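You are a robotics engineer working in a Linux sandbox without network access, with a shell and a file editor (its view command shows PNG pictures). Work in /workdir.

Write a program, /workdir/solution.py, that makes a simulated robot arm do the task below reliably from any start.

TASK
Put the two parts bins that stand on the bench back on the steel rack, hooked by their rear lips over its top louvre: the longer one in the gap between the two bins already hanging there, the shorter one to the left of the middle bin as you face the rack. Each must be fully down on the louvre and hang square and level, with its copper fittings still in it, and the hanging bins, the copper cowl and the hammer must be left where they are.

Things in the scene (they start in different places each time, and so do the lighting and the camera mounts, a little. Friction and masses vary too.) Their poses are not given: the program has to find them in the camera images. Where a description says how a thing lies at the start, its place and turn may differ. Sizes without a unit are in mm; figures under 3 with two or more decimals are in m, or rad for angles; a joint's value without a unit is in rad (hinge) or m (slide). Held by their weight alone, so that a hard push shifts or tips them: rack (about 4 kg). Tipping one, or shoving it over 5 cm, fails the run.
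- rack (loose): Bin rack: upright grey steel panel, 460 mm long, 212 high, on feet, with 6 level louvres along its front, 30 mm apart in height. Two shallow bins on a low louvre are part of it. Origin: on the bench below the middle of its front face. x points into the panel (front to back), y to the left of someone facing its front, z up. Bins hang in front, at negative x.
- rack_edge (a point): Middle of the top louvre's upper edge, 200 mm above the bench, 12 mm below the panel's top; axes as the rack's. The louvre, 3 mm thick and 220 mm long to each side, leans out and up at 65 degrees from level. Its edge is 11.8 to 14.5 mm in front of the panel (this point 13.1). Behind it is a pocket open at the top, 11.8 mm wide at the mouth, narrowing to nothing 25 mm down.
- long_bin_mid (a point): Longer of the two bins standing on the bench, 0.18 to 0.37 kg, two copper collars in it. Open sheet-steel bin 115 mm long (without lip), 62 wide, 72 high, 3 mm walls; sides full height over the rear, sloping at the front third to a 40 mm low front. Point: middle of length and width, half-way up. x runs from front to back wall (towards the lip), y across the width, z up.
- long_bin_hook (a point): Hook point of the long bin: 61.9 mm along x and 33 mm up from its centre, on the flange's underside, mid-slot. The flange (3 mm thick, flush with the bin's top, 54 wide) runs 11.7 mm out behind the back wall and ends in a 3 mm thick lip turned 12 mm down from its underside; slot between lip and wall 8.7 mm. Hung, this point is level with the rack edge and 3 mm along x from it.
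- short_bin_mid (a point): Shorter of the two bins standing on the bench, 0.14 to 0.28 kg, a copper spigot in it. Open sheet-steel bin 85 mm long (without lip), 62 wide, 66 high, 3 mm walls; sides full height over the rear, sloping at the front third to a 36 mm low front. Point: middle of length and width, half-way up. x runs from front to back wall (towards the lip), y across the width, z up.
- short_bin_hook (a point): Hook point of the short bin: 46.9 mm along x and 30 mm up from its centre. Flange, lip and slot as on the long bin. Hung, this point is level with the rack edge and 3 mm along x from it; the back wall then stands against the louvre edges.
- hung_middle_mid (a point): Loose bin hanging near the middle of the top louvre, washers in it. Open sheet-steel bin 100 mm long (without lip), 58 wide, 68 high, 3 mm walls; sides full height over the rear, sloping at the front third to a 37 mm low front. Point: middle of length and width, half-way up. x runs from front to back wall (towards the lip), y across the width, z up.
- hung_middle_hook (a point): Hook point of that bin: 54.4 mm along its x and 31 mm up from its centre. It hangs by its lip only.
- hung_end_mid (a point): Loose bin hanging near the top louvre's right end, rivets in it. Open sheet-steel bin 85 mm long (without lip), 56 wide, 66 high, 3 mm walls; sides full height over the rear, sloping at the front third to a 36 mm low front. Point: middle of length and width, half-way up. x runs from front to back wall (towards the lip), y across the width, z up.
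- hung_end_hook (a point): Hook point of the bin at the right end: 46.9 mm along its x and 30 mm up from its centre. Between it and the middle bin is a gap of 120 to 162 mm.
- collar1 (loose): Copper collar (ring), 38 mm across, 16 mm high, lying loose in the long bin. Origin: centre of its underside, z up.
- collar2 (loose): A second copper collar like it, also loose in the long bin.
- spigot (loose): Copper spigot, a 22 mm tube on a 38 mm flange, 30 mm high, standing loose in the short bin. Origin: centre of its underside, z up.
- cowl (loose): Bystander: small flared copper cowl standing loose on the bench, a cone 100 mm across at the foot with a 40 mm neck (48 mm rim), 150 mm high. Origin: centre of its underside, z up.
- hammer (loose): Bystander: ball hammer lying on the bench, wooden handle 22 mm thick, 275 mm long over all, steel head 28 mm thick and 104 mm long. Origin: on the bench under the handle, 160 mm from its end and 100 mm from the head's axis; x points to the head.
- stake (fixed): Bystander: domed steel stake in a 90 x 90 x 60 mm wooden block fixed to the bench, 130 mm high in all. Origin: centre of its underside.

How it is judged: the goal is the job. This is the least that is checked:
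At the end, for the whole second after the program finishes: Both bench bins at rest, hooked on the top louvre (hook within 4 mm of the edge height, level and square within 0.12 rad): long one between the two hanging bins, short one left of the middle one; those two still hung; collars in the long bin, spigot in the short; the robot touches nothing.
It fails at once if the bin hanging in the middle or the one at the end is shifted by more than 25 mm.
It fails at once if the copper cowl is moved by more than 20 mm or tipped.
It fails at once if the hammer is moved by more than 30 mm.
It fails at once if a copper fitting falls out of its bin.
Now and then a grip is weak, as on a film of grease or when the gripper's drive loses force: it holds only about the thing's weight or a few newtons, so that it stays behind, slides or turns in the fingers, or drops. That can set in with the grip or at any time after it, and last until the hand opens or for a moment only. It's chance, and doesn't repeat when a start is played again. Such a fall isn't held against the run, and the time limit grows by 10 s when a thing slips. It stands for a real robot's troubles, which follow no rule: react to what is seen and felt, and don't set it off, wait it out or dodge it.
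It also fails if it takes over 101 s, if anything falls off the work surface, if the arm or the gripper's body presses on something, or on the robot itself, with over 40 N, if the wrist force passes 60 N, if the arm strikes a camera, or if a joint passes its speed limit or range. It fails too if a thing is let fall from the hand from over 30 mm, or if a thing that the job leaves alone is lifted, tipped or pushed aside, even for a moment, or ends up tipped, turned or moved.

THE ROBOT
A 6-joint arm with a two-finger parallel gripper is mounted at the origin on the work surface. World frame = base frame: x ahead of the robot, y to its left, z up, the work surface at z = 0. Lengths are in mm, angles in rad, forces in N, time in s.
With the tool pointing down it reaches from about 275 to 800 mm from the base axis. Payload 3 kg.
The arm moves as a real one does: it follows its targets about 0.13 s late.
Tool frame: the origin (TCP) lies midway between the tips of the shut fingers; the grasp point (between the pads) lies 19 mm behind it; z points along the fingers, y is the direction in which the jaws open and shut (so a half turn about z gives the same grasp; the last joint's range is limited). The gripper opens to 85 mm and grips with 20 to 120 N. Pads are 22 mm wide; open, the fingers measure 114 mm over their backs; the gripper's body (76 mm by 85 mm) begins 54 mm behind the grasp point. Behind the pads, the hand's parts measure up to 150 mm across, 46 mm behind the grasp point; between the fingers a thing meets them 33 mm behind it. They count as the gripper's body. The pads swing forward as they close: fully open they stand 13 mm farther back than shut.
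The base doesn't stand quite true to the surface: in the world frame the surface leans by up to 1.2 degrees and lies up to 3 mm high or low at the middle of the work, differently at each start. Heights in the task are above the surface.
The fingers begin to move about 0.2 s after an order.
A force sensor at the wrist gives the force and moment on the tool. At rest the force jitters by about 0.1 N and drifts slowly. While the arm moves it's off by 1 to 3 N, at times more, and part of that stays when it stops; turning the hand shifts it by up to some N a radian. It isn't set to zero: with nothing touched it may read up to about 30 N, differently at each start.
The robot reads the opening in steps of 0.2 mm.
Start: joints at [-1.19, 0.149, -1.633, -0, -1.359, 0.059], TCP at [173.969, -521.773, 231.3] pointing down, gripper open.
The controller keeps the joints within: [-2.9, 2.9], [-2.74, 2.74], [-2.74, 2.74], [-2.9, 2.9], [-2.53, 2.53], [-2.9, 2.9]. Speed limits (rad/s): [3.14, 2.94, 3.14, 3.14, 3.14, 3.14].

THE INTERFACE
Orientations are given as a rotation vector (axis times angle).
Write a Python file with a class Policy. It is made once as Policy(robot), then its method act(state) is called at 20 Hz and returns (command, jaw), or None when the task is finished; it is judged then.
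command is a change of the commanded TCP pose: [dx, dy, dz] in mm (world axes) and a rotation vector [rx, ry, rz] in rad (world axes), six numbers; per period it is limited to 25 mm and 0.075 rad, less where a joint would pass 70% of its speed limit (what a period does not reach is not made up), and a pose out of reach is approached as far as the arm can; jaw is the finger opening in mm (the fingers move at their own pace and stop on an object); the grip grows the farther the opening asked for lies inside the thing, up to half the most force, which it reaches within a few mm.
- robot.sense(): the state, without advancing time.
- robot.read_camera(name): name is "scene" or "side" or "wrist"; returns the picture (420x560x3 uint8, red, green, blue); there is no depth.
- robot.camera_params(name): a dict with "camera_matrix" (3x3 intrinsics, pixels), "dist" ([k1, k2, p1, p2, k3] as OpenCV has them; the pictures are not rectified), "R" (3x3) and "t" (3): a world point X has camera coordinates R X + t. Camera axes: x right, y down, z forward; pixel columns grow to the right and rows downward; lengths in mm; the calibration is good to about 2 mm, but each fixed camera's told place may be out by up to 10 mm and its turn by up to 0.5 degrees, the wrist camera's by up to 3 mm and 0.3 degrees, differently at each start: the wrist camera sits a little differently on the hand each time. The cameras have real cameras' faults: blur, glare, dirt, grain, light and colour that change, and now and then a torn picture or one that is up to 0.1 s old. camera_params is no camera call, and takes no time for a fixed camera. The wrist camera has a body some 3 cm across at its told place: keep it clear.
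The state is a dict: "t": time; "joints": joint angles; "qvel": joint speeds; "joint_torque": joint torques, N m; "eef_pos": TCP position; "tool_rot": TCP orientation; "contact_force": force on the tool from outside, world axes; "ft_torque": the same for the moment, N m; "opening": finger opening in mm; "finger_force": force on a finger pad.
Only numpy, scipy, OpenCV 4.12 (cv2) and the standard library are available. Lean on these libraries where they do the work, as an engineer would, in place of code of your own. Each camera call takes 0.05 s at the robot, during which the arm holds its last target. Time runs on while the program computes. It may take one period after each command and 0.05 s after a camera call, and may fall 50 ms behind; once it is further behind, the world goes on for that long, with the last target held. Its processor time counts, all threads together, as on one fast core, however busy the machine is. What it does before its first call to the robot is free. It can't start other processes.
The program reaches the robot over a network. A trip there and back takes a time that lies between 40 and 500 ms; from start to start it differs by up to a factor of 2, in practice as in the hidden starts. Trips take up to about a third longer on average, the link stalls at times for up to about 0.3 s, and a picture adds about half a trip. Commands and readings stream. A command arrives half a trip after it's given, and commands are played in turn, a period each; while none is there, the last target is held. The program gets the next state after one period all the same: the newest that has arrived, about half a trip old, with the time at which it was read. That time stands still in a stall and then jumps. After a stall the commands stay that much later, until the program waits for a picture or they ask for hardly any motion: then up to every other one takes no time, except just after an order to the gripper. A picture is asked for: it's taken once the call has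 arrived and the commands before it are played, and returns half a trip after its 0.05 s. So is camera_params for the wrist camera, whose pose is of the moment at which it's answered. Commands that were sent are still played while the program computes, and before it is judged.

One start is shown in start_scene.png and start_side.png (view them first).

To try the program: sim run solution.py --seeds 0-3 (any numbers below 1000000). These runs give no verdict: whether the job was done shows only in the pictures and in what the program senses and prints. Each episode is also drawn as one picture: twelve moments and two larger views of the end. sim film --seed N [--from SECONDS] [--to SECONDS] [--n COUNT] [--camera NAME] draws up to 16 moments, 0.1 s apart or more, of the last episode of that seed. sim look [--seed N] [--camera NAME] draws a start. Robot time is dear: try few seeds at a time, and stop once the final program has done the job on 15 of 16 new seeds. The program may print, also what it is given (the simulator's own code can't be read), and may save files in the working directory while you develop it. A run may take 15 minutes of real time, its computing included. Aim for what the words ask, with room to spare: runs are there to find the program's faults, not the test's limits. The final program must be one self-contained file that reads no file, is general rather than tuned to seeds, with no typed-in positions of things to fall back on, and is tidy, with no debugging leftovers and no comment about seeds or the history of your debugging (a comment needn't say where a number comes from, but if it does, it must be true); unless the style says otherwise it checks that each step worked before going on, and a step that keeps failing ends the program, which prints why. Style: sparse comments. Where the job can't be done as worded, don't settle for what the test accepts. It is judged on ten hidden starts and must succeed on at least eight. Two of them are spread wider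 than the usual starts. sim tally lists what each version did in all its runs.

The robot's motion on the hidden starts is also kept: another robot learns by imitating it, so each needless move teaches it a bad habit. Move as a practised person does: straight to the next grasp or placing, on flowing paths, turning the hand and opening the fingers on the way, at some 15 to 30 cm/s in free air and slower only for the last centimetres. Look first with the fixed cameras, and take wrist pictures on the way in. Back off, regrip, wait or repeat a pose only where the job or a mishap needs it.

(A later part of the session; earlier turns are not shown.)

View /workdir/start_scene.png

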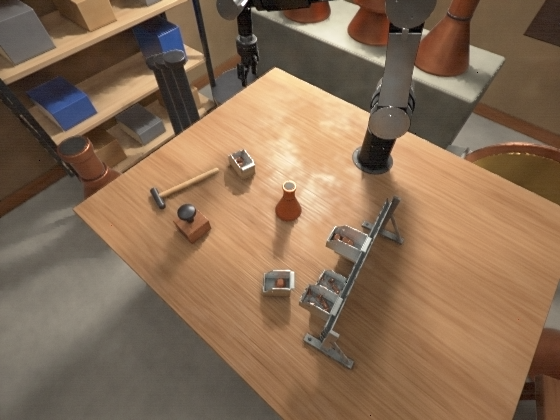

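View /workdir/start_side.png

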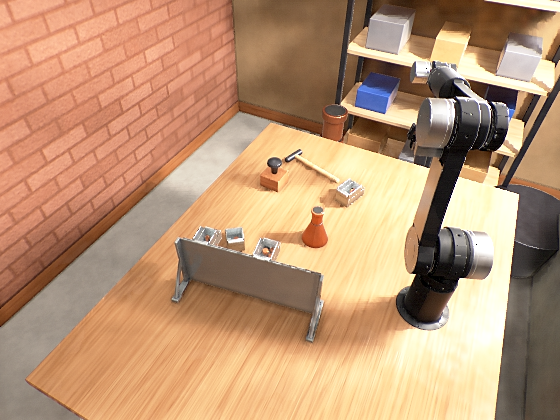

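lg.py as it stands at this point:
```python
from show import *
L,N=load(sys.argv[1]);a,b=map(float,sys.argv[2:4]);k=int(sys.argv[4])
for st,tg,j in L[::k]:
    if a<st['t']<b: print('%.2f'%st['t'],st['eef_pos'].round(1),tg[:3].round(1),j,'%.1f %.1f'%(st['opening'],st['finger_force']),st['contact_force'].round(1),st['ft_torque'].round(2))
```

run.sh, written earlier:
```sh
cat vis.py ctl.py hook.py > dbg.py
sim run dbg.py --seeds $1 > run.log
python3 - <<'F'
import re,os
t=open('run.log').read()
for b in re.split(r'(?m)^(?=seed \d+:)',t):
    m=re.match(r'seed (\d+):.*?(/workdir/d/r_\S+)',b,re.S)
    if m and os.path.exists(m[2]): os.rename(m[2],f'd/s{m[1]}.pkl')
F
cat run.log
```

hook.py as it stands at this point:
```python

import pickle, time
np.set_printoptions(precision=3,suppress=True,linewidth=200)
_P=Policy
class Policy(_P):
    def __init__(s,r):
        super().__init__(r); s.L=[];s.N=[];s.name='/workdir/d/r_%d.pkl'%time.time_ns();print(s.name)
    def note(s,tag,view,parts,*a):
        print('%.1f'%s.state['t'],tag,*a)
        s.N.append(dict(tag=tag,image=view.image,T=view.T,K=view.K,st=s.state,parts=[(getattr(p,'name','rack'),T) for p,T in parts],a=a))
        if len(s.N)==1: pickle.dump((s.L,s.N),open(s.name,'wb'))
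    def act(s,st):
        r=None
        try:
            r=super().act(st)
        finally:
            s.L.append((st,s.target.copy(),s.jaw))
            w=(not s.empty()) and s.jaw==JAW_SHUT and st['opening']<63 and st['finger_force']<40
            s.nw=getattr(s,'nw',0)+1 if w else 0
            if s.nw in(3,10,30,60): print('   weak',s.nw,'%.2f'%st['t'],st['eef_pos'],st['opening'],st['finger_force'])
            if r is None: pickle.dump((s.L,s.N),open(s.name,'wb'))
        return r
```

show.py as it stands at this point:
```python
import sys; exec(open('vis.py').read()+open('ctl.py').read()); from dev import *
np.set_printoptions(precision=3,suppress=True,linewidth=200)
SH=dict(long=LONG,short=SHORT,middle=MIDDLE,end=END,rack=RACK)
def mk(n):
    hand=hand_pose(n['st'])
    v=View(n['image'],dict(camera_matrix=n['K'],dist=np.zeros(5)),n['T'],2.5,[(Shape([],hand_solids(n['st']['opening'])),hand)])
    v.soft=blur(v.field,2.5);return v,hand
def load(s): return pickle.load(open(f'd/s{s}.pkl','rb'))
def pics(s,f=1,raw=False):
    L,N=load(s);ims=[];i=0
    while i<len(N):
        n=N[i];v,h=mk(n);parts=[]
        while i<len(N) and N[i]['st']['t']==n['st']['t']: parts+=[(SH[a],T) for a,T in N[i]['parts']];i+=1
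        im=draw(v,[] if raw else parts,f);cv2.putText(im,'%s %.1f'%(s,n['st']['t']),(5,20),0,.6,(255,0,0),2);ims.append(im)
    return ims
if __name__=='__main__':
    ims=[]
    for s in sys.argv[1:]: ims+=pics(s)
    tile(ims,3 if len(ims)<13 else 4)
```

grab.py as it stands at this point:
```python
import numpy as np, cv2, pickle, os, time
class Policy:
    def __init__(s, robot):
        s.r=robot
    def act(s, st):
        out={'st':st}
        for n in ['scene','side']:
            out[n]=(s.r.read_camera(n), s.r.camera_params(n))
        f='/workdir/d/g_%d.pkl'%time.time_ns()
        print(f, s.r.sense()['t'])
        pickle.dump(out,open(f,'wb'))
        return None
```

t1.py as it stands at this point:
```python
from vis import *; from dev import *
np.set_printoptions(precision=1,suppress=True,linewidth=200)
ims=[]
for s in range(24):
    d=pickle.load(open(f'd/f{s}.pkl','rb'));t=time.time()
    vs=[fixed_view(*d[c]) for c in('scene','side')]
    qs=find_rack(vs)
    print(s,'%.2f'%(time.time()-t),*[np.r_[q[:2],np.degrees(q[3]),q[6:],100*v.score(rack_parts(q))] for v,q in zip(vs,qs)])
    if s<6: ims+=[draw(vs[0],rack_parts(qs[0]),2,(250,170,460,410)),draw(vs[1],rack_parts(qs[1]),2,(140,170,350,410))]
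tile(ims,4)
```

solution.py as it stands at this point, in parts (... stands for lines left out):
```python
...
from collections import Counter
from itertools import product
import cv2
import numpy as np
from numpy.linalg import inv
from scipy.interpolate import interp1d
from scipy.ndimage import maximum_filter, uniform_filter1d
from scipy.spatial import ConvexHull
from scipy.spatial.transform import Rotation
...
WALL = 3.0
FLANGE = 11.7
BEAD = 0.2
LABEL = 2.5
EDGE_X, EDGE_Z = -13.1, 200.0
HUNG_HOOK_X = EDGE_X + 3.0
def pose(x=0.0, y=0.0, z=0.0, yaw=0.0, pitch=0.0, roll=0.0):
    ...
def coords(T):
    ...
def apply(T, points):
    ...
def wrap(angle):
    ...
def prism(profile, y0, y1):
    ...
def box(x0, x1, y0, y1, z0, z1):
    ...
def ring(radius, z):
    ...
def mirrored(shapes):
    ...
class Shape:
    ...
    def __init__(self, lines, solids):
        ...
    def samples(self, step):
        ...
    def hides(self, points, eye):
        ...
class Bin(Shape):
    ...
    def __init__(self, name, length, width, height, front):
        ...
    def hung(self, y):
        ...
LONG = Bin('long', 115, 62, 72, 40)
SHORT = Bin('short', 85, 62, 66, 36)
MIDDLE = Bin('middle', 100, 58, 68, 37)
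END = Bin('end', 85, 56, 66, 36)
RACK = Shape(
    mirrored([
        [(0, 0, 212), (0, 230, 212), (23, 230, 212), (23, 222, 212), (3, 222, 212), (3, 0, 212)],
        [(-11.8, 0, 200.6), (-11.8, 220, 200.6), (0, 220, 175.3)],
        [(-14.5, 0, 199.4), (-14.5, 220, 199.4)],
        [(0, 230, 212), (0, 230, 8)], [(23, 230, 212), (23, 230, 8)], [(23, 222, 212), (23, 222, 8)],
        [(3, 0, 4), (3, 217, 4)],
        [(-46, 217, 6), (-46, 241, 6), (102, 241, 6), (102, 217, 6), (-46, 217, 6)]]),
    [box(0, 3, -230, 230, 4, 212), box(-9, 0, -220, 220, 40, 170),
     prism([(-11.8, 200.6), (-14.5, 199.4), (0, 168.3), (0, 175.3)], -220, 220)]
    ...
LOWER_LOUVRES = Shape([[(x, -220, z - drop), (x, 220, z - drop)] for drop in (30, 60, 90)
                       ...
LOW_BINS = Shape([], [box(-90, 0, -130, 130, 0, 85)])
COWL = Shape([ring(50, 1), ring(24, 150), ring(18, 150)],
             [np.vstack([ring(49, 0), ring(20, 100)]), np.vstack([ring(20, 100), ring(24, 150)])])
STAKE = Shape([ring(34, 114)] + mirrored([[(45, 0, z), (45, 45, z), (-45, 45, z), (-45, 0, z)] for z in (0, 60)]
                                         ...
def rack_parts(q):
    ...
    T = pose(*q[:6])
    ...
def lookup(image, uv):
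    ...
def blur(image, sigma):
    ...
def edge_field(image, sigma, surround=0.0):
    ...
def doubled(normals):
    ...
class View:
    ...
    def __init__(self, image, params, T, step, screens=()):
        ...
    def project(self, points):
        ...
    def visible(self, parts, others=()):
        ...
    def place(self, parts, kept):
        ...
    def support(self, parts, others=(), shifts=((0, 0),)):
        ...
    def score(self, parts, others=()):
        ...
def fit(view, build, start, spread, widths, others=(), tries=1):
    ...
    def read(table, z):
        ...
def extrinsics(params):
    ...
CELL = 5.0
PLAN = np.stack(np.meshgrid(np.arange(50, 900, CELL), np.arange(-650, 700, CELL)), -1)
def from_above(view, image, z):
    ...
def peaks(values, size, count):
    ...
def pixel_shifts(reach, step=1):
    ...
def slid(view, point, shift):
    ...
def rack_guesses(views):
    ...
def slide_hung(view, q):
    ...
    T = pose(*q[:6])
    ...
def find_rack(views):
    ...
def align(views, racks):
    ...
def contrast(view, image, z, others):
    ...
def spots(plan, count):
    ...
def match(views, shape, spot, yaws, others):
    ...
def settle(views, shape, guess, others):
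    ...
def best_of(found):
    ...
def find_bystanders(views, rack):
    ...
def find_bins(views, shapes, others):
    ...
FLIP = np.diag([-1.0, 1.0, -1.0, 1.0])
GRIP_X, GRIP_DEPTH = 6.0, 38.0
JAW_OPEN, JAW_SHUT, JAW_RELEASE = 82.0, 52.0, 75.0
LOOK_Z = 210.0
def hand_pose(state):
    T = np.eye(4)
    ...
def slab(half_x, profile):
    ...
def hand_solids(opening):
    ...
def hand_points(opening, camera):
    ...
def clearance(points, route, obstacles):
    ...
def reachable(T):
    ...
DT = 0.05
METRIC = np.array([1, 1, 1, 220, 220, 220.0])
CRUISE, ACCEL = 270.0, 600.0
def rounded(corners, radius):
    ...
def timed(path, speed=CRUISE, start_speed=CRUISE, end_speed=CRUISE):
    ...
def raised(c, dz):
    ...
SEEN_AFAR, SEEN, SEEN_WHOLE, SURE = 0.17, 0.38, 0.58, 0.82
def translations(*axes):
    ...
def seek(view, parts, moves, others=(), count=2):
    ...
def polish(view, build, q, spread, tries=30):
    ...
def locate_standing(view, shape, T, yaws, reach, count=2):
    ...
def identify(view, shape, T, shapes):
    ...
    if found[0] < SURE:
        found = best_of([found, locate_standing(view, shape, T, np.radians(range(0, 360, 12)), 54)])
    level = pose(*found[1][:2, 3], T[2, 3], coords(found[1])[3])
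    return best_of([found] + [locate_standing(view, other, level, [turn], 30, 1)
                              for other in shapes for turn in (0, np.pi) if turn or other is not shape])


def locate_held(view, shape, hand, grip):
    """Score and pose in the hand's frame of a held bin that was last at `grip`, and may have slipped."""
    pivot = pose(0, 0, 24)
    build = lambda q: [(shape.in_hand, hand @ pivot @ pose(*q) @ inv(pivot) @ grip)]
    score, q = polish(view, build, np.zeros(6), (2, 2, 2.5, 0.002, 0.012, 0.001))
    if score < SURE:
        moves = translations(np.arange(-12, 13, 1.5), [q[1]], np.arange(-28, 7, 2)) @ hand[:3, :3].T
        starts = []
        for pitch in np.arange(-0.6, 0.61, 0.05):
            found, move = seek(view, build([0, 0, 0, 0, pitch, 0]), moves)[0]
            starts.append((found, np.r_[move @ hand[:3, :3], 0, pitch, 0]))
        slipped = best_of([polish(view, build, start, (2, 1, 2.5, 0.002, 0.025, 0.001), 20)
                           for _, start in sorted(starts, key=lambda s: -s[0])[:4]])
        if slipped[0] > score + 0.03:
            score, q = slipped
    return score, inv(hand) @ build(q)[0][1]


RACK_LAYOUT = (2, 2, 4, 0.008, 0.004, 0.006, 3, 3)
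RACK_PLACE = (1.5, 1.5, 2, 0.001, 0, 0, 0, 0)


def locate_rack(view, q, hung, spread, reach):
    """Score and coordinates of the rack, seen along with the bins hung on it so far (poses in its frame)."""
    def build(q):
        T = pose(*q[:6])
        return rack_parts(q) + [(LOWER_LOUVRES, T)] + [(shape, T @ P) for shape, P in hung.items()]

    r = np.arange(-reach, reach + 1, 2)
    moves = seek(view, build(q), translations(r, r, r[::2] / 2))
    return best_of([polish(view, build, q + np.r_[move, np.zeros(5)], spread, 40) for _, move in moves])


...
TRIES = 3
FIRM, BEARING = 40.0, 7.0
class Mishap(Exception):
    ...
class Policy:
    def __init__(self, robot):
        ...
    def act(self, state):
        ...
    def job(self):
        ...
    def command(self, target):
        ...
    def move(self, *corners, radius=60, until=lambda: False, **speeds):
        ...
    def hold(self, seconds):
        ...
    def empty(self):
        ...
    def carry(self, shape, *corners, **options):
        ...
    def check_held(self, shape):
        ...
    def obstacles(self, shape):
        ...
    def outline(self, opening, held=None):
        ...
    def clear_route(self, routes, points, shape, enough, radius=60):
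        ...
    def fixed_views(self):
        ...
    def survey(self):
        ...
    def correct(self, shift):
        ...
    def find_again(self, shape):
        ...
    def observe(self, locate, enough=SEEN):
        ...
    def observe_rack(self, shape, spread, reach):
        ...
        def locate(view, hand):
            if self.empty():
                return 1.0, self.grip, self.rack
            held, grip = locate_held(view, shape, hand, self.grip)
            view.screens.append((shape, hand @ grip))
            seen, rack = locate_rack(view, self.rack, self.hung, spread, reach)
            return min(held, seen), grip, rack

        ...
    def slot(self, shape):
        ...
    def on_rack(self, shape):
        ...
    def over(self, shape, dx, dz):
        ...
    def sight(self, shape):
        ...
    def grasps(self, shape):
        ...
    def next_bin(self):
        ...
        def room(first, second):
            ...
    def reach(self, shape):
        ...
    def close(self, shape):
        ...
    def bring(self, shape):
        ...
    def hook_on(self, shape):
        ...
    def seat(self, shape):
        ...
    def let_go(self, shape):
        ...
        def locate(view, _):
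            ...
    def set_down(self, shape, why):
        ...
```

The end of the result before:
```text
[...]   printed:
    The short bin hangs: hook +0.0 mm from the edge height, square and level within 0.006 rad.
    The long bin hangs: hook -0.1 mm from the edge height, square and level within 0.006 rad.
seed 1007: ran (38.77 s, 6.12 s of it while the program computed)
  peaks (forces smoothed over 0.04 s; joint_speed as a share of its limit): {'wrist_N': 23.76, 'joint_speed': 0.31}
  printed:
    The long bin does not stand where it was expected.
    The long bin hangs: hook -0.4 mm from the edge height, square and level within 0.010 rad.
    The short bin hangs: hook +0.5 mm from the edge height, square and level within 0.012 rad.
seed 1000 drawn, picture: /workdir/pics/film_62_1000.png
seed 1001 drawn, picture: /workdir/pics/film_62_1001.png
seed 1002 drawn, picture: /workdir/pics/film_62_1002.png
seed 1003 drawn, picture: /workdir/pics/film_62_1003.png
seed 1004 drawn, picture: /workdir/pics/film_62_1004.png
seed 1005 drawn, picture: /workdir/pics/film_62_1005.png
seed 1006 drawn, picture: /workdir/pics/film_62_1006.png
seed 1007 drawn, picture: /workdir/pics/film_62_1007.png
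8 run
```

```bash
cd /workdir; cat > hook.py <<'E'

import pickle, time
np.set_printoptions(precision=3,suppress=True,linewidth=200)
_vi=View.__init__
def _init(s,image,params,*a):
    _vi(s,image,params,*a); s.image=cv2.undistort(image,s.K,s.dist); s.raw=(image,params)
View.__init__=_init
ME=[]
def _w(name,f):
    g=globals()[name]
    def h(*a):
        r=g(*a); ME[0].note(*f(r,*a)); return r
    globals()[name]=h
_w('identify',lambda r,v,sh,T,_:('stand',v,[(r[2],r[1])],r[0],coords(r[1]),r[2].name,coords(T)))
_w('locate_held',lambda r,v,sh,h,g:('held',v,[(sh,h@r[1])],r[0],coords(r[1])))
_w('locate_rack',lambda r,v,*a:('rack',v,rack_parts(r[1]),r[0],r[1],coords(pose(*r[1][:6])@pose(-13,0,200))[:3]))
_P=Policy
class Policy(_P):
    def __init__(s,r):
        super().__init__(r); ME[:]=[s]; s.L=[];s.N=[];s.name='/workdir/d/r_%d.pkl'%time.time_ns();print(s.name)
    def note(s,tag,view,parts,*a):
        print('%.1f'%s.state['t'],tag,*a)
        s.N.append(dict(tag=tag,image=view.image,T=view.T,K=view.K,st=s.state,parts=[(getattr(p,'name','rack'),T) for p,T in parts],a=a))
    def seat(s,shape):
        r=yield from _P.seat(s,shape)
        print('seat',r,s.state['finger_force'],coords(inv(s.slot(shape) @ shape.hook) @ hand_pose(s.state) @ s.grip @ shape.hook));return r
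    def act(s,st):
        r=None
        try:
            r=super().act(st)
        finally:
            s.L.append((st,s.target.copy(),s.jaw))
            if r is None: pickle.dump((s.L,s.N),open(s.name,'wb'))
        return r
E
sed -i 's/cat vis.py ctl.py hook.py/cat solution.py hook.py/' run.sh runi.sh
sed -i "s/exec(open('vis.py').read()+open('ctl.py').read())/exec(open('solution.py').read())/; s/v.soft=blur(v.field,2.5);return/v.image=n['image'];return/" show.py
sim film --seed 1005 --from 10 --to 36 --n 16 --camera wrist; sim film --seed 1007 --from 4 --to 14 --n 8 --camera wrist; bash run.sh 1005,1007 | cut -c1-170
```

View /workdir/pics/part_3_1005.png

```text
picture: /workdir/pics/part_3_1005.png
picture: /workdir/pics/part_4_1007.png
seed 1005: ran (43.37 s, 4.12 s of it while the program computed)
  peaks (forces smoothed over 0.04 s; joint_speed as a share of its limit): {'wrist_N': 18.55, 'joint_speed': 0.41}
  printed:
    /workdir/d/r_1799226027223784508.pkl
    5.8 stand 0.8954693322633593 [ 374.125 -315.563   -5.973    2.695   -0.009   -0.012] short [ 379.068 -307.187    0.       2.729    0.       0.   ]
    11.8 held 1.0055717509285889 [ -6.537   1.764 -26.802  -0.003   0.001  -0.001]
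    11.8 rack 0.824384506637395 [ 523.84   252.163   -0.562    1.928   -0.006   -0.      40.978 -171.246] [528.749 238.897 199.36 ]
    13.5 held 0.9927943596608769 [ -6.499   1.773 -26.854  -0.003   0.001  -0.001]
    13.5 rack 0.7376883607344321 [ 524.571  250.888    0.481    1.927   -0.006   -0.      40.978 -171.246] [529.472 237.619 200.403]
    seat True 45.8092166937422 [-0.478 -0.174 -0.335 -0.     0.001 -0.001]
    17.5 rack 0.7485943679890104 [ 524.02   250.682    3.44     1.915   -0.012   -0.009   39.821 -171.246] [527.582 235.68  203.268]
    The short bin is not fully down on the louvre.
    18.6 stand 0.7044140088898667 [414.838 152.269 132.155   1.924  -0.     -0.014] short [414.436 152.757 138.008   1.918  -0.121  -0.005]
    22.4 held 1.0092303161174718 [ -4.837   1.88  -24.568  -0.01   -0.129   0.   ]
    22.4 rack 0.8655996057745614 [ 523.746  252.897    3.325    1.917   -0.012   -0.006   40.189 -171.246] [527.904 238.002 203.149]
    24.2 held 1.0281391584795827 [ -4.615   1.941 -24.901  -0.012  -0.132   0.   ]
    24.2 rack 0.6956158407808568 [ 523.512  253.022    1.412    1.917   -0.012   -0.006   40.189 -171.246] [527.678 238.129 201.236]
    seat True 68.69868510402739 [-0.026 -0.296  1.671  0.001  0.    -0.001]
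    27.8 rack 0.7066075479215054 [ 523.596  253.624    3.178    1.915   -0.014   -0.001   41.66  -171.246] [528.729 238.704 202.978]
    The short bin hangs: hook +0.3 mm from the edge height, square and level within 0.005 rad.
    30.3 stand 0.9346876610382794 [557.493 -37.667  -3.892   2.987  -0.003  -0.015] long [555.995 -42.925   0.      2.946   0.      0.   ]
    36.3 held 0.8253335724450589 [ -7.246   0.974 -31.794  -0.001   0.005  -0.002]
    36.3 rack 0.6473497000431108 [ 523.824  255.407   -0.453    1.909   -0.019    0.001   41.947 -168.317] [529.536 239.594 199.263]
    38.0 held 0.8303367003136625 [ -7.211   0.976 -31.853  -0.      0.004  -0.003]
    38.0 rack 0.5576786022185921 [ 524.191  254.989    2.904    1.912   -0.019    0.001   41.947 -168.317] [529.956 239.196 202.619]
    seat True 66.0548434406519 [-0.322 -0.156  0.727  0.     0.    -0.001]
    41.8 rack 0.6931978565247073 [ 524.287  254.152    2.52     1.914   -0.015   -0.002   42.044 -168.22 ] [529.198 238.959 202.305]
    The long bin hangs: hook +0.6 mm from the edge height, square and level within 0.014 rad.
seed 1007: ran (42.63 s, 6.84 s of it while the program computed)
  peaks (forces smoothed over 0.04 s; joint_speed as a share of its limit): {'wrist_N': 22.8, 'joint_speed': 0.31}
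  printed:
    /workdir/d/r_1799226027225137689.pkl
    4.7 stand 0.3694745058081994 [  84.316 -697.769  -17.982   -1.569    0.      -0.006] long [  92.926 -640.621    0.       1.652    0.       0.   ]
    5.5 stand 0.3852435285621328 [  84.129 -708.851  -15.618    1.572   -0.       0.004] short [  92.926 -640.621    0.       1.652    0.       0.   ]
    6.3 stand 0.36048651159994266 [  84.359 -712.563  -16.156   -1.567    0.      -0.007] short [  92.926 -640.621    0.       1.652    0.       0.   ]
    The long bin does not stand where it was expected.
    14.8 stand 1.0314625292905166 [ 475.224 -220.494   -3.063    2.696    0.008   -0.011] long [ 476.541 -222.675    0.       2.719    0.       0.   ]
    21.0 held 0.562702482901793 [ -5.273   0.312 -35.336  -0.005   0.013  -0.003]
    21.0 rack 0.6758884769605257 [ 417.088  347.92    -7.302    1.76     0.004   -0.011   37.454 -175.522] [417.204 335.607 192.741]
    22.8 held 0.5878544318566832 [ -5.146   0.225 -35.373  -0.007   0.011  -0.005]
    22.8 rack 0.5524774146147975 [ 417.765  347.983   -4.797    1.764    0.004   -0.011   37.454 -175.522] [417.932 335.671 195.247]
    seat True 66.30265474319458 [-0.338 -0.512 -2.972  0.     0.001 -0.002]
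    27.6 rack 0.6254657848078055 [ 417.229  347.301   -6.039    1.765    0.004   -0.009   38.406 -175.551] [417.9   335.015 194.005]
    The long bin hangs: hook -0.8 mm from the edge height, square and level within 0.006 rad.
    30.1 stand 0.900122823922494 [650.529   7.399  -2.831   1.502   0.003  -0.013] short [653.561   6.844   0.      1.502   0.      0.   ]
    36.1 held 0.7156833092258074 [ -6.355  -0.183 -26.932  -0.001   0.018  -0.001]
    36.1 rack 0.642514393479295 [ 417.585  346.525   -6.483    1.756    0.007   -0.021   37.811 -175.551] [415.639 334.448 193.565]
    37.8 held 0.7303888074897636 [ -6.155  -0.198 -27.271  -0.002   0.014  -0.002]
    37.8 rack 0.6367195396800992 [ 418.738  346.035   -6.583    1.757    0.007   -0.021   37.811 -175.551] [416.803 333.956 193.466]
    seat True 66.69914312660694 [-0.832  0.114  2.014  0.001  0.002  0.001]
    41.1 rack 0.6677323252278418 [ 418.879  345.135   -5.54     1.757    0.012   -0.021   38.257 -175.551] [416.757 333.869 194.553]
    The short bin hangs: hook +0.4 mm from the edge height, square and level within 0.008 rad.
seed 1005 drawn, picture: /workdir/pics/film_64_1005.png
seed 1007 drawn, picture: /workdir/pics/film_64_1007.png
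2 run
```

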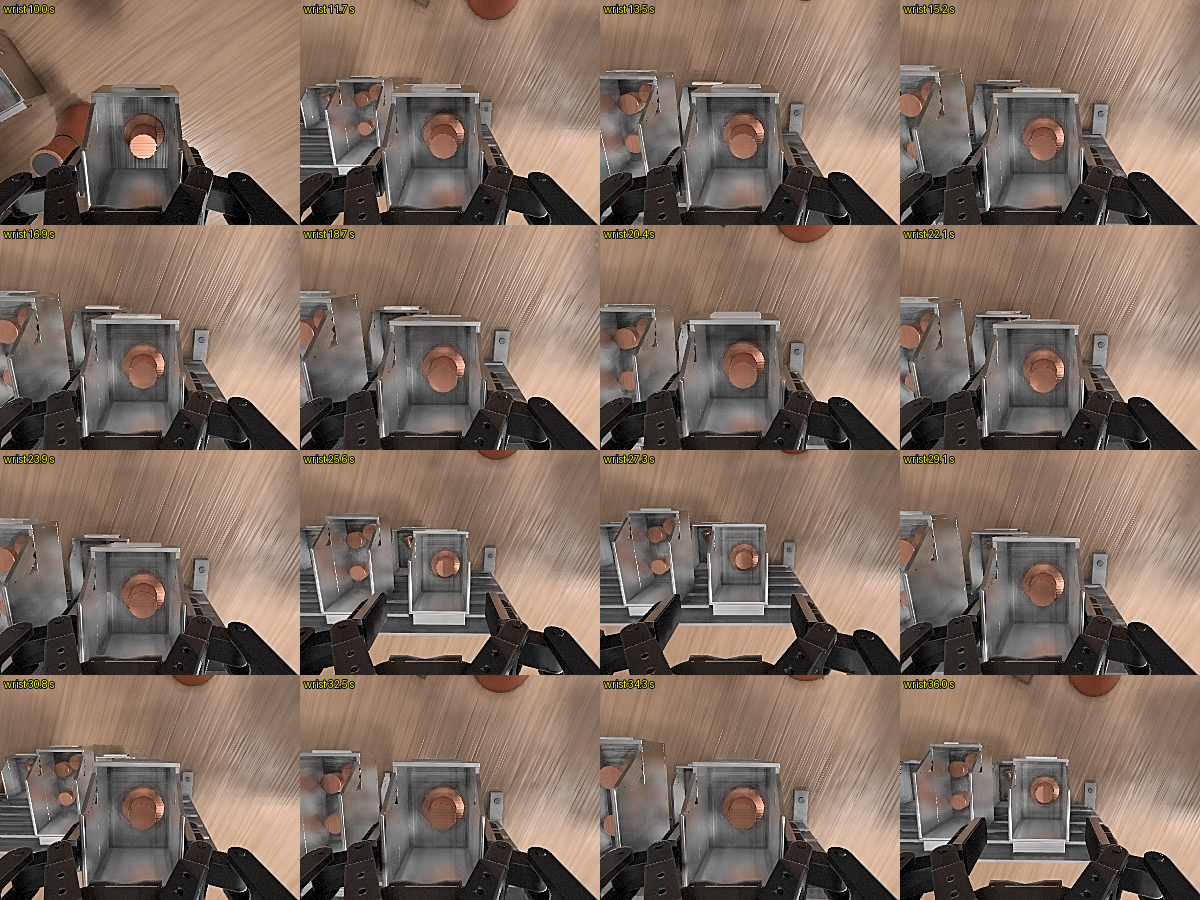

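```bash
cd /workdir; python3 lg.py 1005 13.4 17 2; python3 - <<'E'
from show import *
L,N=load(1005)
ref=None
for n in N[::-1]:
    if n['tag']=='rack' and n['st']['t']<29:
        q=n['a'][1];T=pose(*q[:6])@pose(-13,137,200)
        if ref is None: ref=T
        print(n['st']['t'],coords(inv(ref)@T))
tile([im[180:800] for im in pics(1005,2)[1:4]],1)
E
cat > grab.py <<'E'
import pickle, time
class Policy:
    def __init__(s, robot): s.r=robot
    def act(s, st):
        out={'st':st}
        for n in ['scene','side']: out[n]=(s.r.read_camera(n), s.r.camera_params(n))
        f='/workdir/d/g_%d.pkl'%time.time_ns(); print(f,0); pickle.dump(out,open(f,'wb'))
E
sim run grab.py --seeds 1007,30-53 > grab.log; python3 - <<'E'
import re,os
for s,f,tt in re.findall(r'seed (\d+):.*?(/workdir/d/\S+) (\S+)',open('grab.log').read(),re.S): os.rename(f,f'd/f{s}.pkl')
E
```

View /workdir/v.png

```text
13.62 [418.2 148.6 189. ] [417.9 149.4 187.8] 52.0 61.4 45.9 [ 7.  -1.1 -3.3] [0.09 0.34 0.22]
13.75 [418.2 148.5 188.9] [417.3 151.1 186.1] 52.0 61.4 45.9 [ 6.6 -1.3 -3.4] [0.09 0.35 0.2 ]
13.85 [418.2 148.5 188.9] [416.9 152.4 183.5] 52.0 61.4 45.9 [ 6.8 -1.3 -3.5] [0.07 0.35 0.19]
13.95 [418.2 148.5 188.9] [416.8 152.8 180.6] 52.0 61.4 45.9 [ 6.9 -1.1 -3.5] [0.1  0.33 0.2 ]
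13.98 [418.2 148.5 188.8] [416.8 152.9 177.7] 52.0 61.4 45.9 [ 6.4 -1.  -3.6] [0.07 0.35 0.2 ]
14.15 [417.8 150.  188.1] [416.7 153.  174.7] 52.0 61.4 45.9 [ 6.8 -0.9 -2.9] [0.08 0.34 0.21]
14.25 [417.3 151.6 185.9] [416.6 153.3 171.8] 52.0 61.4 45.9 [ 7.4 -1.4 -3.3] [0.09 0.35 0.21]
14.32 [417.  152.3 183.7] [416.4 153.9 168.9] 52.0 61.4 45.9 [ 6.8 -0.9 -3.3] [0.09 0.37 0.22]
14.43 [416.7 152.7 180.4] [416.1 154.6 166.2] 52.0 61.4 45.9 [ 6.6 -1.  -3.1] [0.07 0.34 0.19]
14.54 [416.7 152.8 177.2] [416.  155.1 164.5] 52.0 61.4 45.9 [ 7.  -1.2 -3.2] [0.09 0.34 0.2 ]
14.65 [416.7 153.  174. ] [415.9 155.1 164. ] 52.0 61.4 45.9 [ 6.6 -1.4 -3.4] [0.07 0.34 0.22]
14.75 [416.6 153.4 171.2] [415.9 155.1 163.6] 52.0 61.4 45.9 [ 6.   0.1 -2.6] [0.26 0.43 0.19]
14.85 [416.4 154.  168.6] [415.9 155.2 163.2] 52.0 61.4 45.6 [ 6.4 -0.  -2. ] [0.29 0.43 0.19]
14.95 [416.2 154.6 166.3] [415.9 155.2 162.9] 52.0 61.4 46.1 [ 7.  -3.1  2.3] [-0.2   0.33  0.17]
15.06 [416.3 154.8 165.4] [415.9 155.1 162.7] 52.0 61.4 45.9 [ 7.3 -3.2  2.6] [-0.2   0.34  0.15]
15.15 [416.3 154.9 165. ] [416.  155.1 162.4] 52.0 61.4 45.9 [ 6.7 -2.7  2.7] [-0.14  0.33  0.14]
15.24 [416.3 155.  164.5] [416.  155.1 162.2] 52.0 61.4 45.8 [ 7.4 -2.6  2.6] [-0.1   0.29  0.11]
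15.33 [416.2 155.  164. ] [416.  155.  161.9] 52.0 61.4 46.0 [ 8.  -2.5  1.4] [-0.09  0.22  0.08]
15.45 [416.2 155.  163.4] [416.  155.  161.6] 52.0 61.4 45.8 [ 8.1 -1.5  2.9] [0.   0.25 0.02]
15.53 [416.2 155.  163.3] [416.  155.  161.5] 75.0 61.4 45.8 [ 7.8 -1.7  3.8] [0.01 0.27 0.  ]
15.64 [416.2 155.  163. ] [416.  155.  161.5] 75.0 61.6 45.9 [ 7.7 -1.3  3.7] [0.05 0.29 0.01]
15.75 [416.2 155.  162.8] [416.  155.  161.5] 75.0 61.6 45.9 [ 8.  -1.   4.2] [ 0.11  0.27 -0.  ]
15.84 [416.1 155.  162.5] [416.  155.  162.8] 75.0 61.6 45.9 [ 8.2 -1.   4. ] [ 0.13  0.25 -0.  ]
15.95 [416.1 155.  162.2] [416.  155.  167.8] 75.0 61.6 45.9 [ 8.4 -1.1  4.1] [ 0.16  0.18 -0.02]
16.05 [416.1 155.  162.2] [416. 155. 176.] 75.0 61.3 67.2 [ 8.  -0.8  5.7] [ 0.29  0.34 -0.  ]
16.15 [415.7 154.8 161.8] [416.  155.  189.1] 75.0 72.8 0.0 [ 7.7 -1.2 -0.7] [0.11 0.39 0.21]
16.15 [415.7 154.8 161.8] [416.  155.  207.1] 75.0 72.8 0.0 [ 7.7 -1.2 -0.7] [0.11 0.39 0.21]
16.15 [415.7 154.8 161.8] [416.  155.  224.1] 75.0 72.8 0.0 [ 7.7 -1.2 -0.7] [0.11 0.39 0.21]
16.45 [412.7 153.5 162.5] [416.  155.  235.6] 75.0 75.0 0.0 [ 6.9 -1.4 -1.9] [0.08 0.41 0.2 ]
16.55 [413.6 153.9 166.3] [416.  155.  241.4] 75.0 75.0 0.0 [ 7.5 -1.1 -0.6] [0.1  0.36 0.2 ]
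16.66 [414.8 154.5 170.6] [416.  155.  242.6] 75.0 75.0 0.0 [ 6.5 -1.  -1.9] [0.09 0.34 0.2 ]
16.73 [414.6 154.4 177.5] [416.  155.  242.6] 75.0 75.0 0.0 [ 6.7 -1.7 -2.2] [0.1  0.35 0.19]
16.85 [415.3 154.8 195.7] [415.9 155.1 242.8] 82.0 75.0 0.0 [ 6.8 -1.8 -2.2] [0.09 0.35 0.22]
27.75 [0. 0. 0. 0. 0. 0.]
24.2333 [-0.449  1.184 -2.371  0.002  0.002 -0.005]
22.3667 [-0.541  1.012 -0.456  0.001  0.002 -0.005]
17.475 [-2.348  2.098 -0.7   -0.001  0.002 -0.007]
13.5333 [-2.944 -0.34  -2.418  0.012  0.008  0.001]
11.8167 [-1.592 -0.091 -3.48   0.013  0.008  0.001]
```

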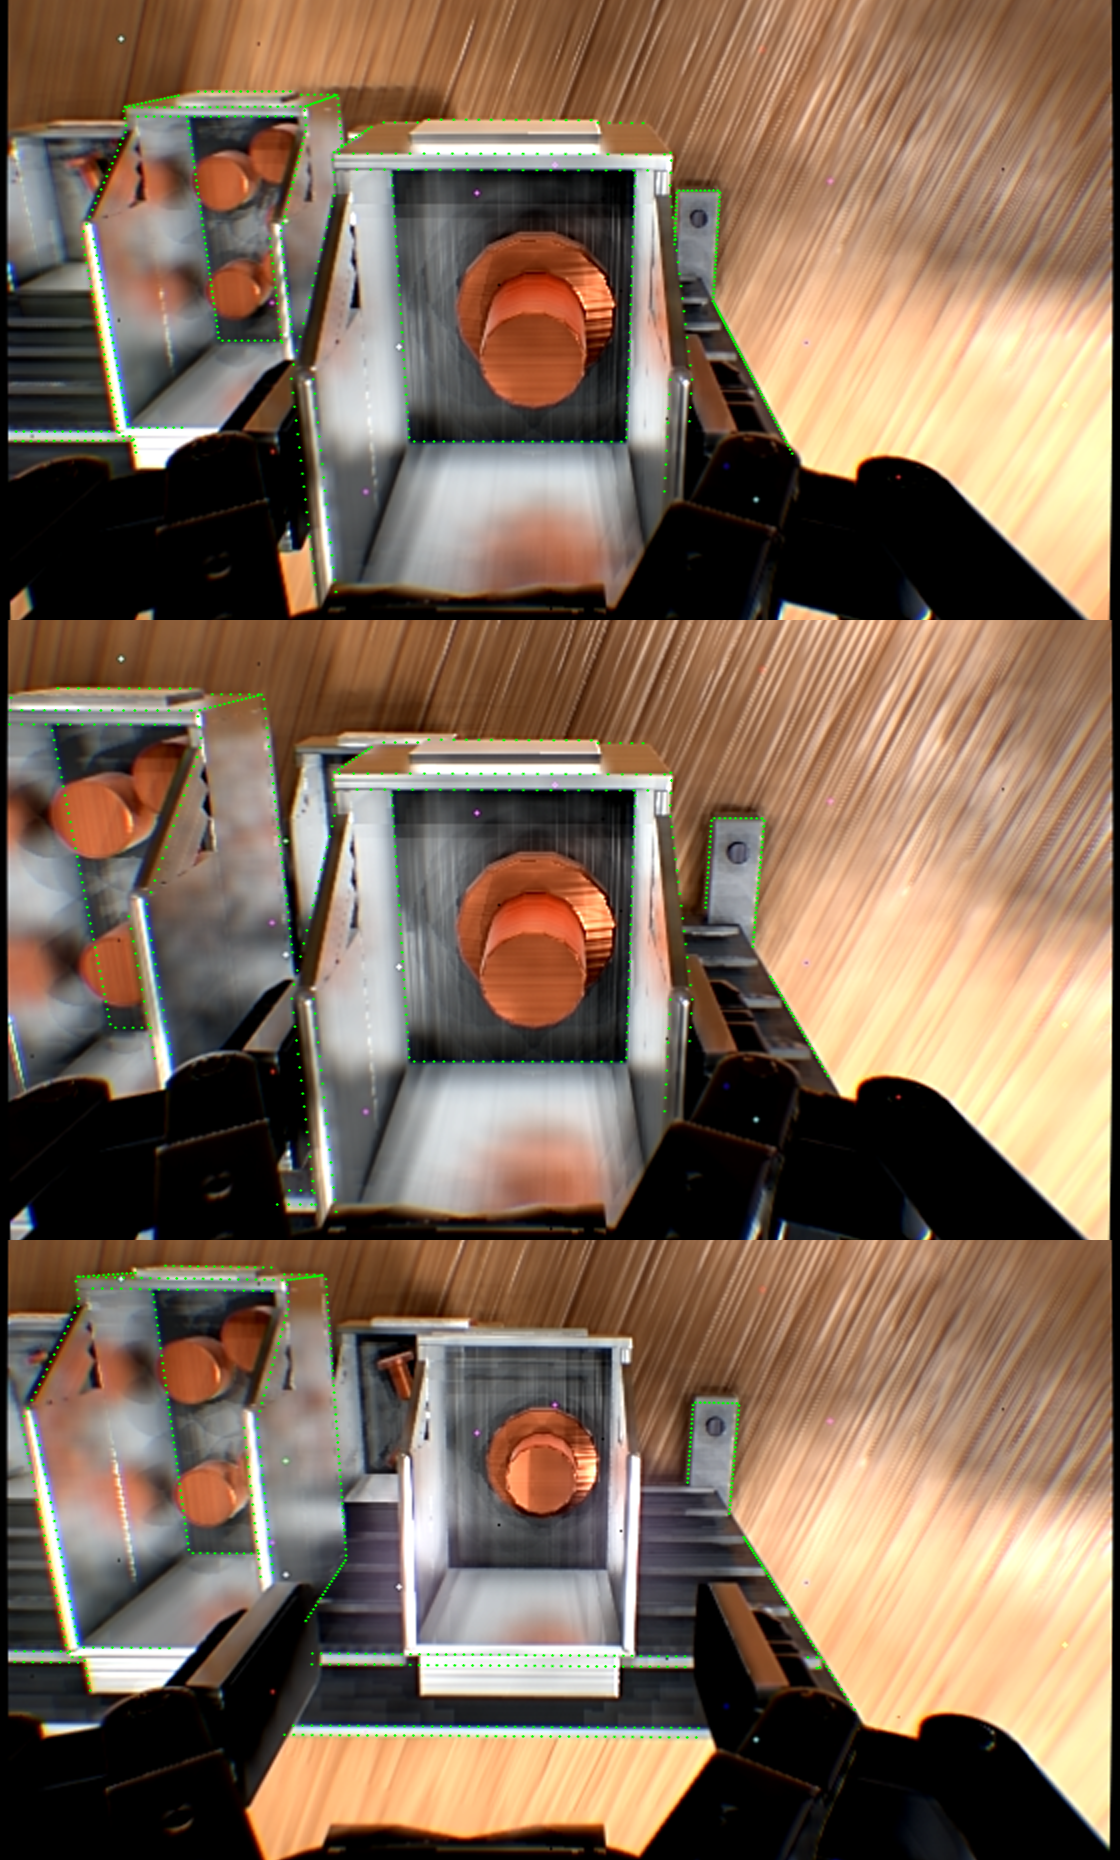

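```bash
cd /workdir; python3 lg.py 1005 7.5 10 2 | cut -c1-75; cat > t14.py <<'E'
from show import *
from multiprocessing import Pool
def lr(view,q,hung,spread,reach,det):
    def build(q):
        T=pose(*q[:6]);P=rack_parts(q)+[(LOWER_LOUVRES,T)]+[(s,T@p) for s,p in hung.items()]
        return [(getattr(s,'in_hand',s) if det else s,T) for s,T in P]
    r=np.arange(-reach,reach+1,2)
    return best_of([polish(view,build,q+np.r_[m,np.zeros(5)],spread,40) for _,m in seek(view,build(q),translations(r,r,r[::2]/2))])[1]
TIGHT=(1.5,1.5,2,.001,.001,.001,1,1)
def one(a):
    s,det,keep=a;L,N=load(s);hung={};out=[];q=None;rng=np.random.default_rng(s)
    for i,n in enumerate(N):
        if n['tag']=='stand': k=0
        if n['tag']=='rack':
            v,h=mk(n);sh=SH[N[i-1]['parts'][0][0]];v.screens.append((sh,N[i-1]['parts'][0][1]))
            if q is None: q=n['a'][1].copy();q[:2]+=rng.normal(size=2)*4;q[2]=0;q[3]+=rng.normal()*.007;q[4:6]=0;q[6:]+=rng.normal(size=2)*2
            q=lr(v,q,hung,RACK_PLACE if k else TIGHT if keep and hung else RACK_LAYOUT,6 if k else 18,det);k+=1
        if n['tag']=='hung':
            T=n['parts'][0][1];R=pose(*q[:6]);y=(inv(R)@T)[1,3];e=(inv(T@sh.hook)@R@sh.hung(y)@sh.hook)[:3,3];out.append((sh.name,len(hung),e[0],e[2]))
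            v,h=mk(n);v.screens.append((sh,T));q=lr(v,q,hung,RACK_LAYOUT,4,det);hung[sh]=inv(pose(*q[:6]))@T
    return out
if __name__=='__main__':
  for det in (0,1):
    for keep in (0,1):
        o=sum(Pool(4).map(one,[(s,det,keep) for s in range(10,24)]),[])
        print('detail',det,'keep',keep)
        for nm in('long','short'):
            for k in(0,1):
                e=np.array([x[2:] for x in o if x[:2]==(nm,k)]);print('  ',nm,k,len(e),'mean',e.mean(0).round(1),'sd',e.std(0).round(1),'max',abs(e).max(0).round(1))
E
OMP_NUM_THREADS=1 python3 t14.py
```

```text
7.57 [ 369.3 -312.2   23.2] [ 368.7 -313.    26.8] 52.0 81.9 0.0 [ 6.9 -2.4
7.67 [ 369.  -312.7   23. ] [ 368.7 -313.    26.8] 52.0 81.9 0.0 [ 6.9 -2.7
7.77 [ 368.8 -313.    23. ] [ 368.7 -313.    26.8] 52.0 74.1 0.0 [ 6.7 -2.7
7.87 [ 368.7 -313.1   23. ] [ 368.7 -313.    26.8] 52.0 63.6 0.0 [ 6.8 -2.5
8.02 [ 368.1 -312.8   24. ] [ 368.7 -313.    28.1] 52.0 61.3 65.4 [ 6.3 -2.
8.07 [ 367.8 -312.6   24.5] [ 368.7 -313.    33.9] 52.0 61.3 65.4 [ 6.3 -2.
8.20 [ 367.9 -312.7   25.5] [ 368.7 -313.    45.4] 52.0 61.3 66.2 [ 6.8 -2.
8.28 [ 368.  -312.7   26. ] [ 368.7 -313.    62.7] 52.0 61.3 57.1 [ 6.6 -2.
8.42 [ 367.9 -312.6   26.9] [ 368.7 -313.    85.8] 52.0 61.4 45.9 [ 6.9 -2.
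8.52 [ 367.  -312.    29.8] [ 368.7 -313.   112.2] 52.0 61.4 45.9 [ 7.2 -2.
8.61 [ 365.8 -311.1   36.5] [ 368.7 -313.   138.5] 52.0 61.4 45.9 [ 6.  -1.
8.71 [ 366.6 -311.7   51. ] [ 368.7 -312.8  161.5] 52.0 61.4 45.9 [ 6.2 -2.
8.80 [ 367.2 -312.1   69.1] [ 369.  -310.8  180.1] 52.0 61.4 45.9 [ 6.9 -3.
8.91 [ 367.6 -312.4   93.7] [ 369.5 -305.6  195.6] 52.0 61.4 45.9 [ 6.9 -2.
8.98 [ 367.7 -312.5  111.4] [ 370.5 -297.2  207.9] 52.0 61.4 45.9 [ 6.8 -1.
9.05 [ 367.6 -312.4  128.2] [ 371.8 -285.4  217. ] 52.0 61.4 45.9 [ 7.6 -1.
9.22 [ 367.8 -312.5  166.9] [ 373.4 -270.3  222.8] 52.0 61.4 45.9 [ 7.7 -1.
9.28 [ 367.  -312.   179.2] [ 375.5 -251.5  225.9] 52.0 61.4 45.9 [ 7.4 -1.
9.40 [ 366.2 -307.4  196.9] [ 378.1 -228.2  228.2] 52.0 61.4 45.9 [ 6.8 -3.
9.49 [ 367.3 -299.3  207.9] [ 380.8 -203.4  230.5] 52.0 61.4 45.9 [ 6.8 -3.
9.61 [ 371.  -286.2  220.6] [ 383.6 -178.5  232.9] 52.0 61.4 45.9 [ 5.8 -3.
9.71 [ 374.5 -272.9  228.3] [ 386.3 -153.7  235.3] 52.0 61.4 45.9 [ 7.5 -1.
9.78 [ 375.7 -263.4  230.2] [ 389.1 -128.8  237.7] 52.0 61.4 45.9 [ 5.9 -3.
9.91 [ 378.6 -235.9  232.4] [ 391.8 -104.   240.1] 52.0 61.4 45.9 [ 6.2 -2.
detail 0 keep 0
   long 0 8 mean [0.3 0.2] sd [0.4 1. ] max [1.1 2.2]
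   long 1 6 mean [ 0.1 -0.1] sd [0.4 0.6] max [0.8 0.9]
   short 0 6 mean [ 0.3 -1.1] sd [0.8 0.9] max [1.9 2.3]
   short 1 8 mean [ 0.8 -1.3] sd [0.5 0.7] max [1.7 2.4]
detail 0 keep 1
   long 0 8 mean [0.3 0.2] sd [0.4 1. ] max [1.1 2.2]
   long 1 6 mean [0.1 0.2] sd [0.3 0.5] max [0.6 0.8]
   short 0 6 mean [ 0.3 -1.1] sd [0.8 0.9] max [1.9 2.3]
   short 1 8 mean [ 0.3 -1. ] sd [0.6 0.8] max [1.1 2.3]
detail 1 keep 0
   long 0 8 mean [ 0.5 -0.1] sd [0.5 0.8] max [1.2 1.4]
   long 1 6 mean [ 0.4 -0.6] sd [0.3 0.4] max [0.9 1.3]
   short 0 6 mean [ 0.4 -1.1] sd [0.8 0.9] max [2.  2.3]
   short 1 8 mean [ 0.8 -1.1] sd [0.6 0.5] max [1.8 2. ]
detail 1 keep 1
   long 0 8 mean [ 0.5 -0.1] sd [0.5 0.8] max [1.2 1.4]
   long 1 6 mean [ 0.3 -0.2] sd [0.3 0.6] max [0.8 1.4]
   short 0 6 mean [ 0.4 -1.1] sd [0.8 0.9] max [2.  2.3]
   short 1 8 mean [ 0.4 -0.8] sd [0.6 0.7] max [1.4 1.7]
```

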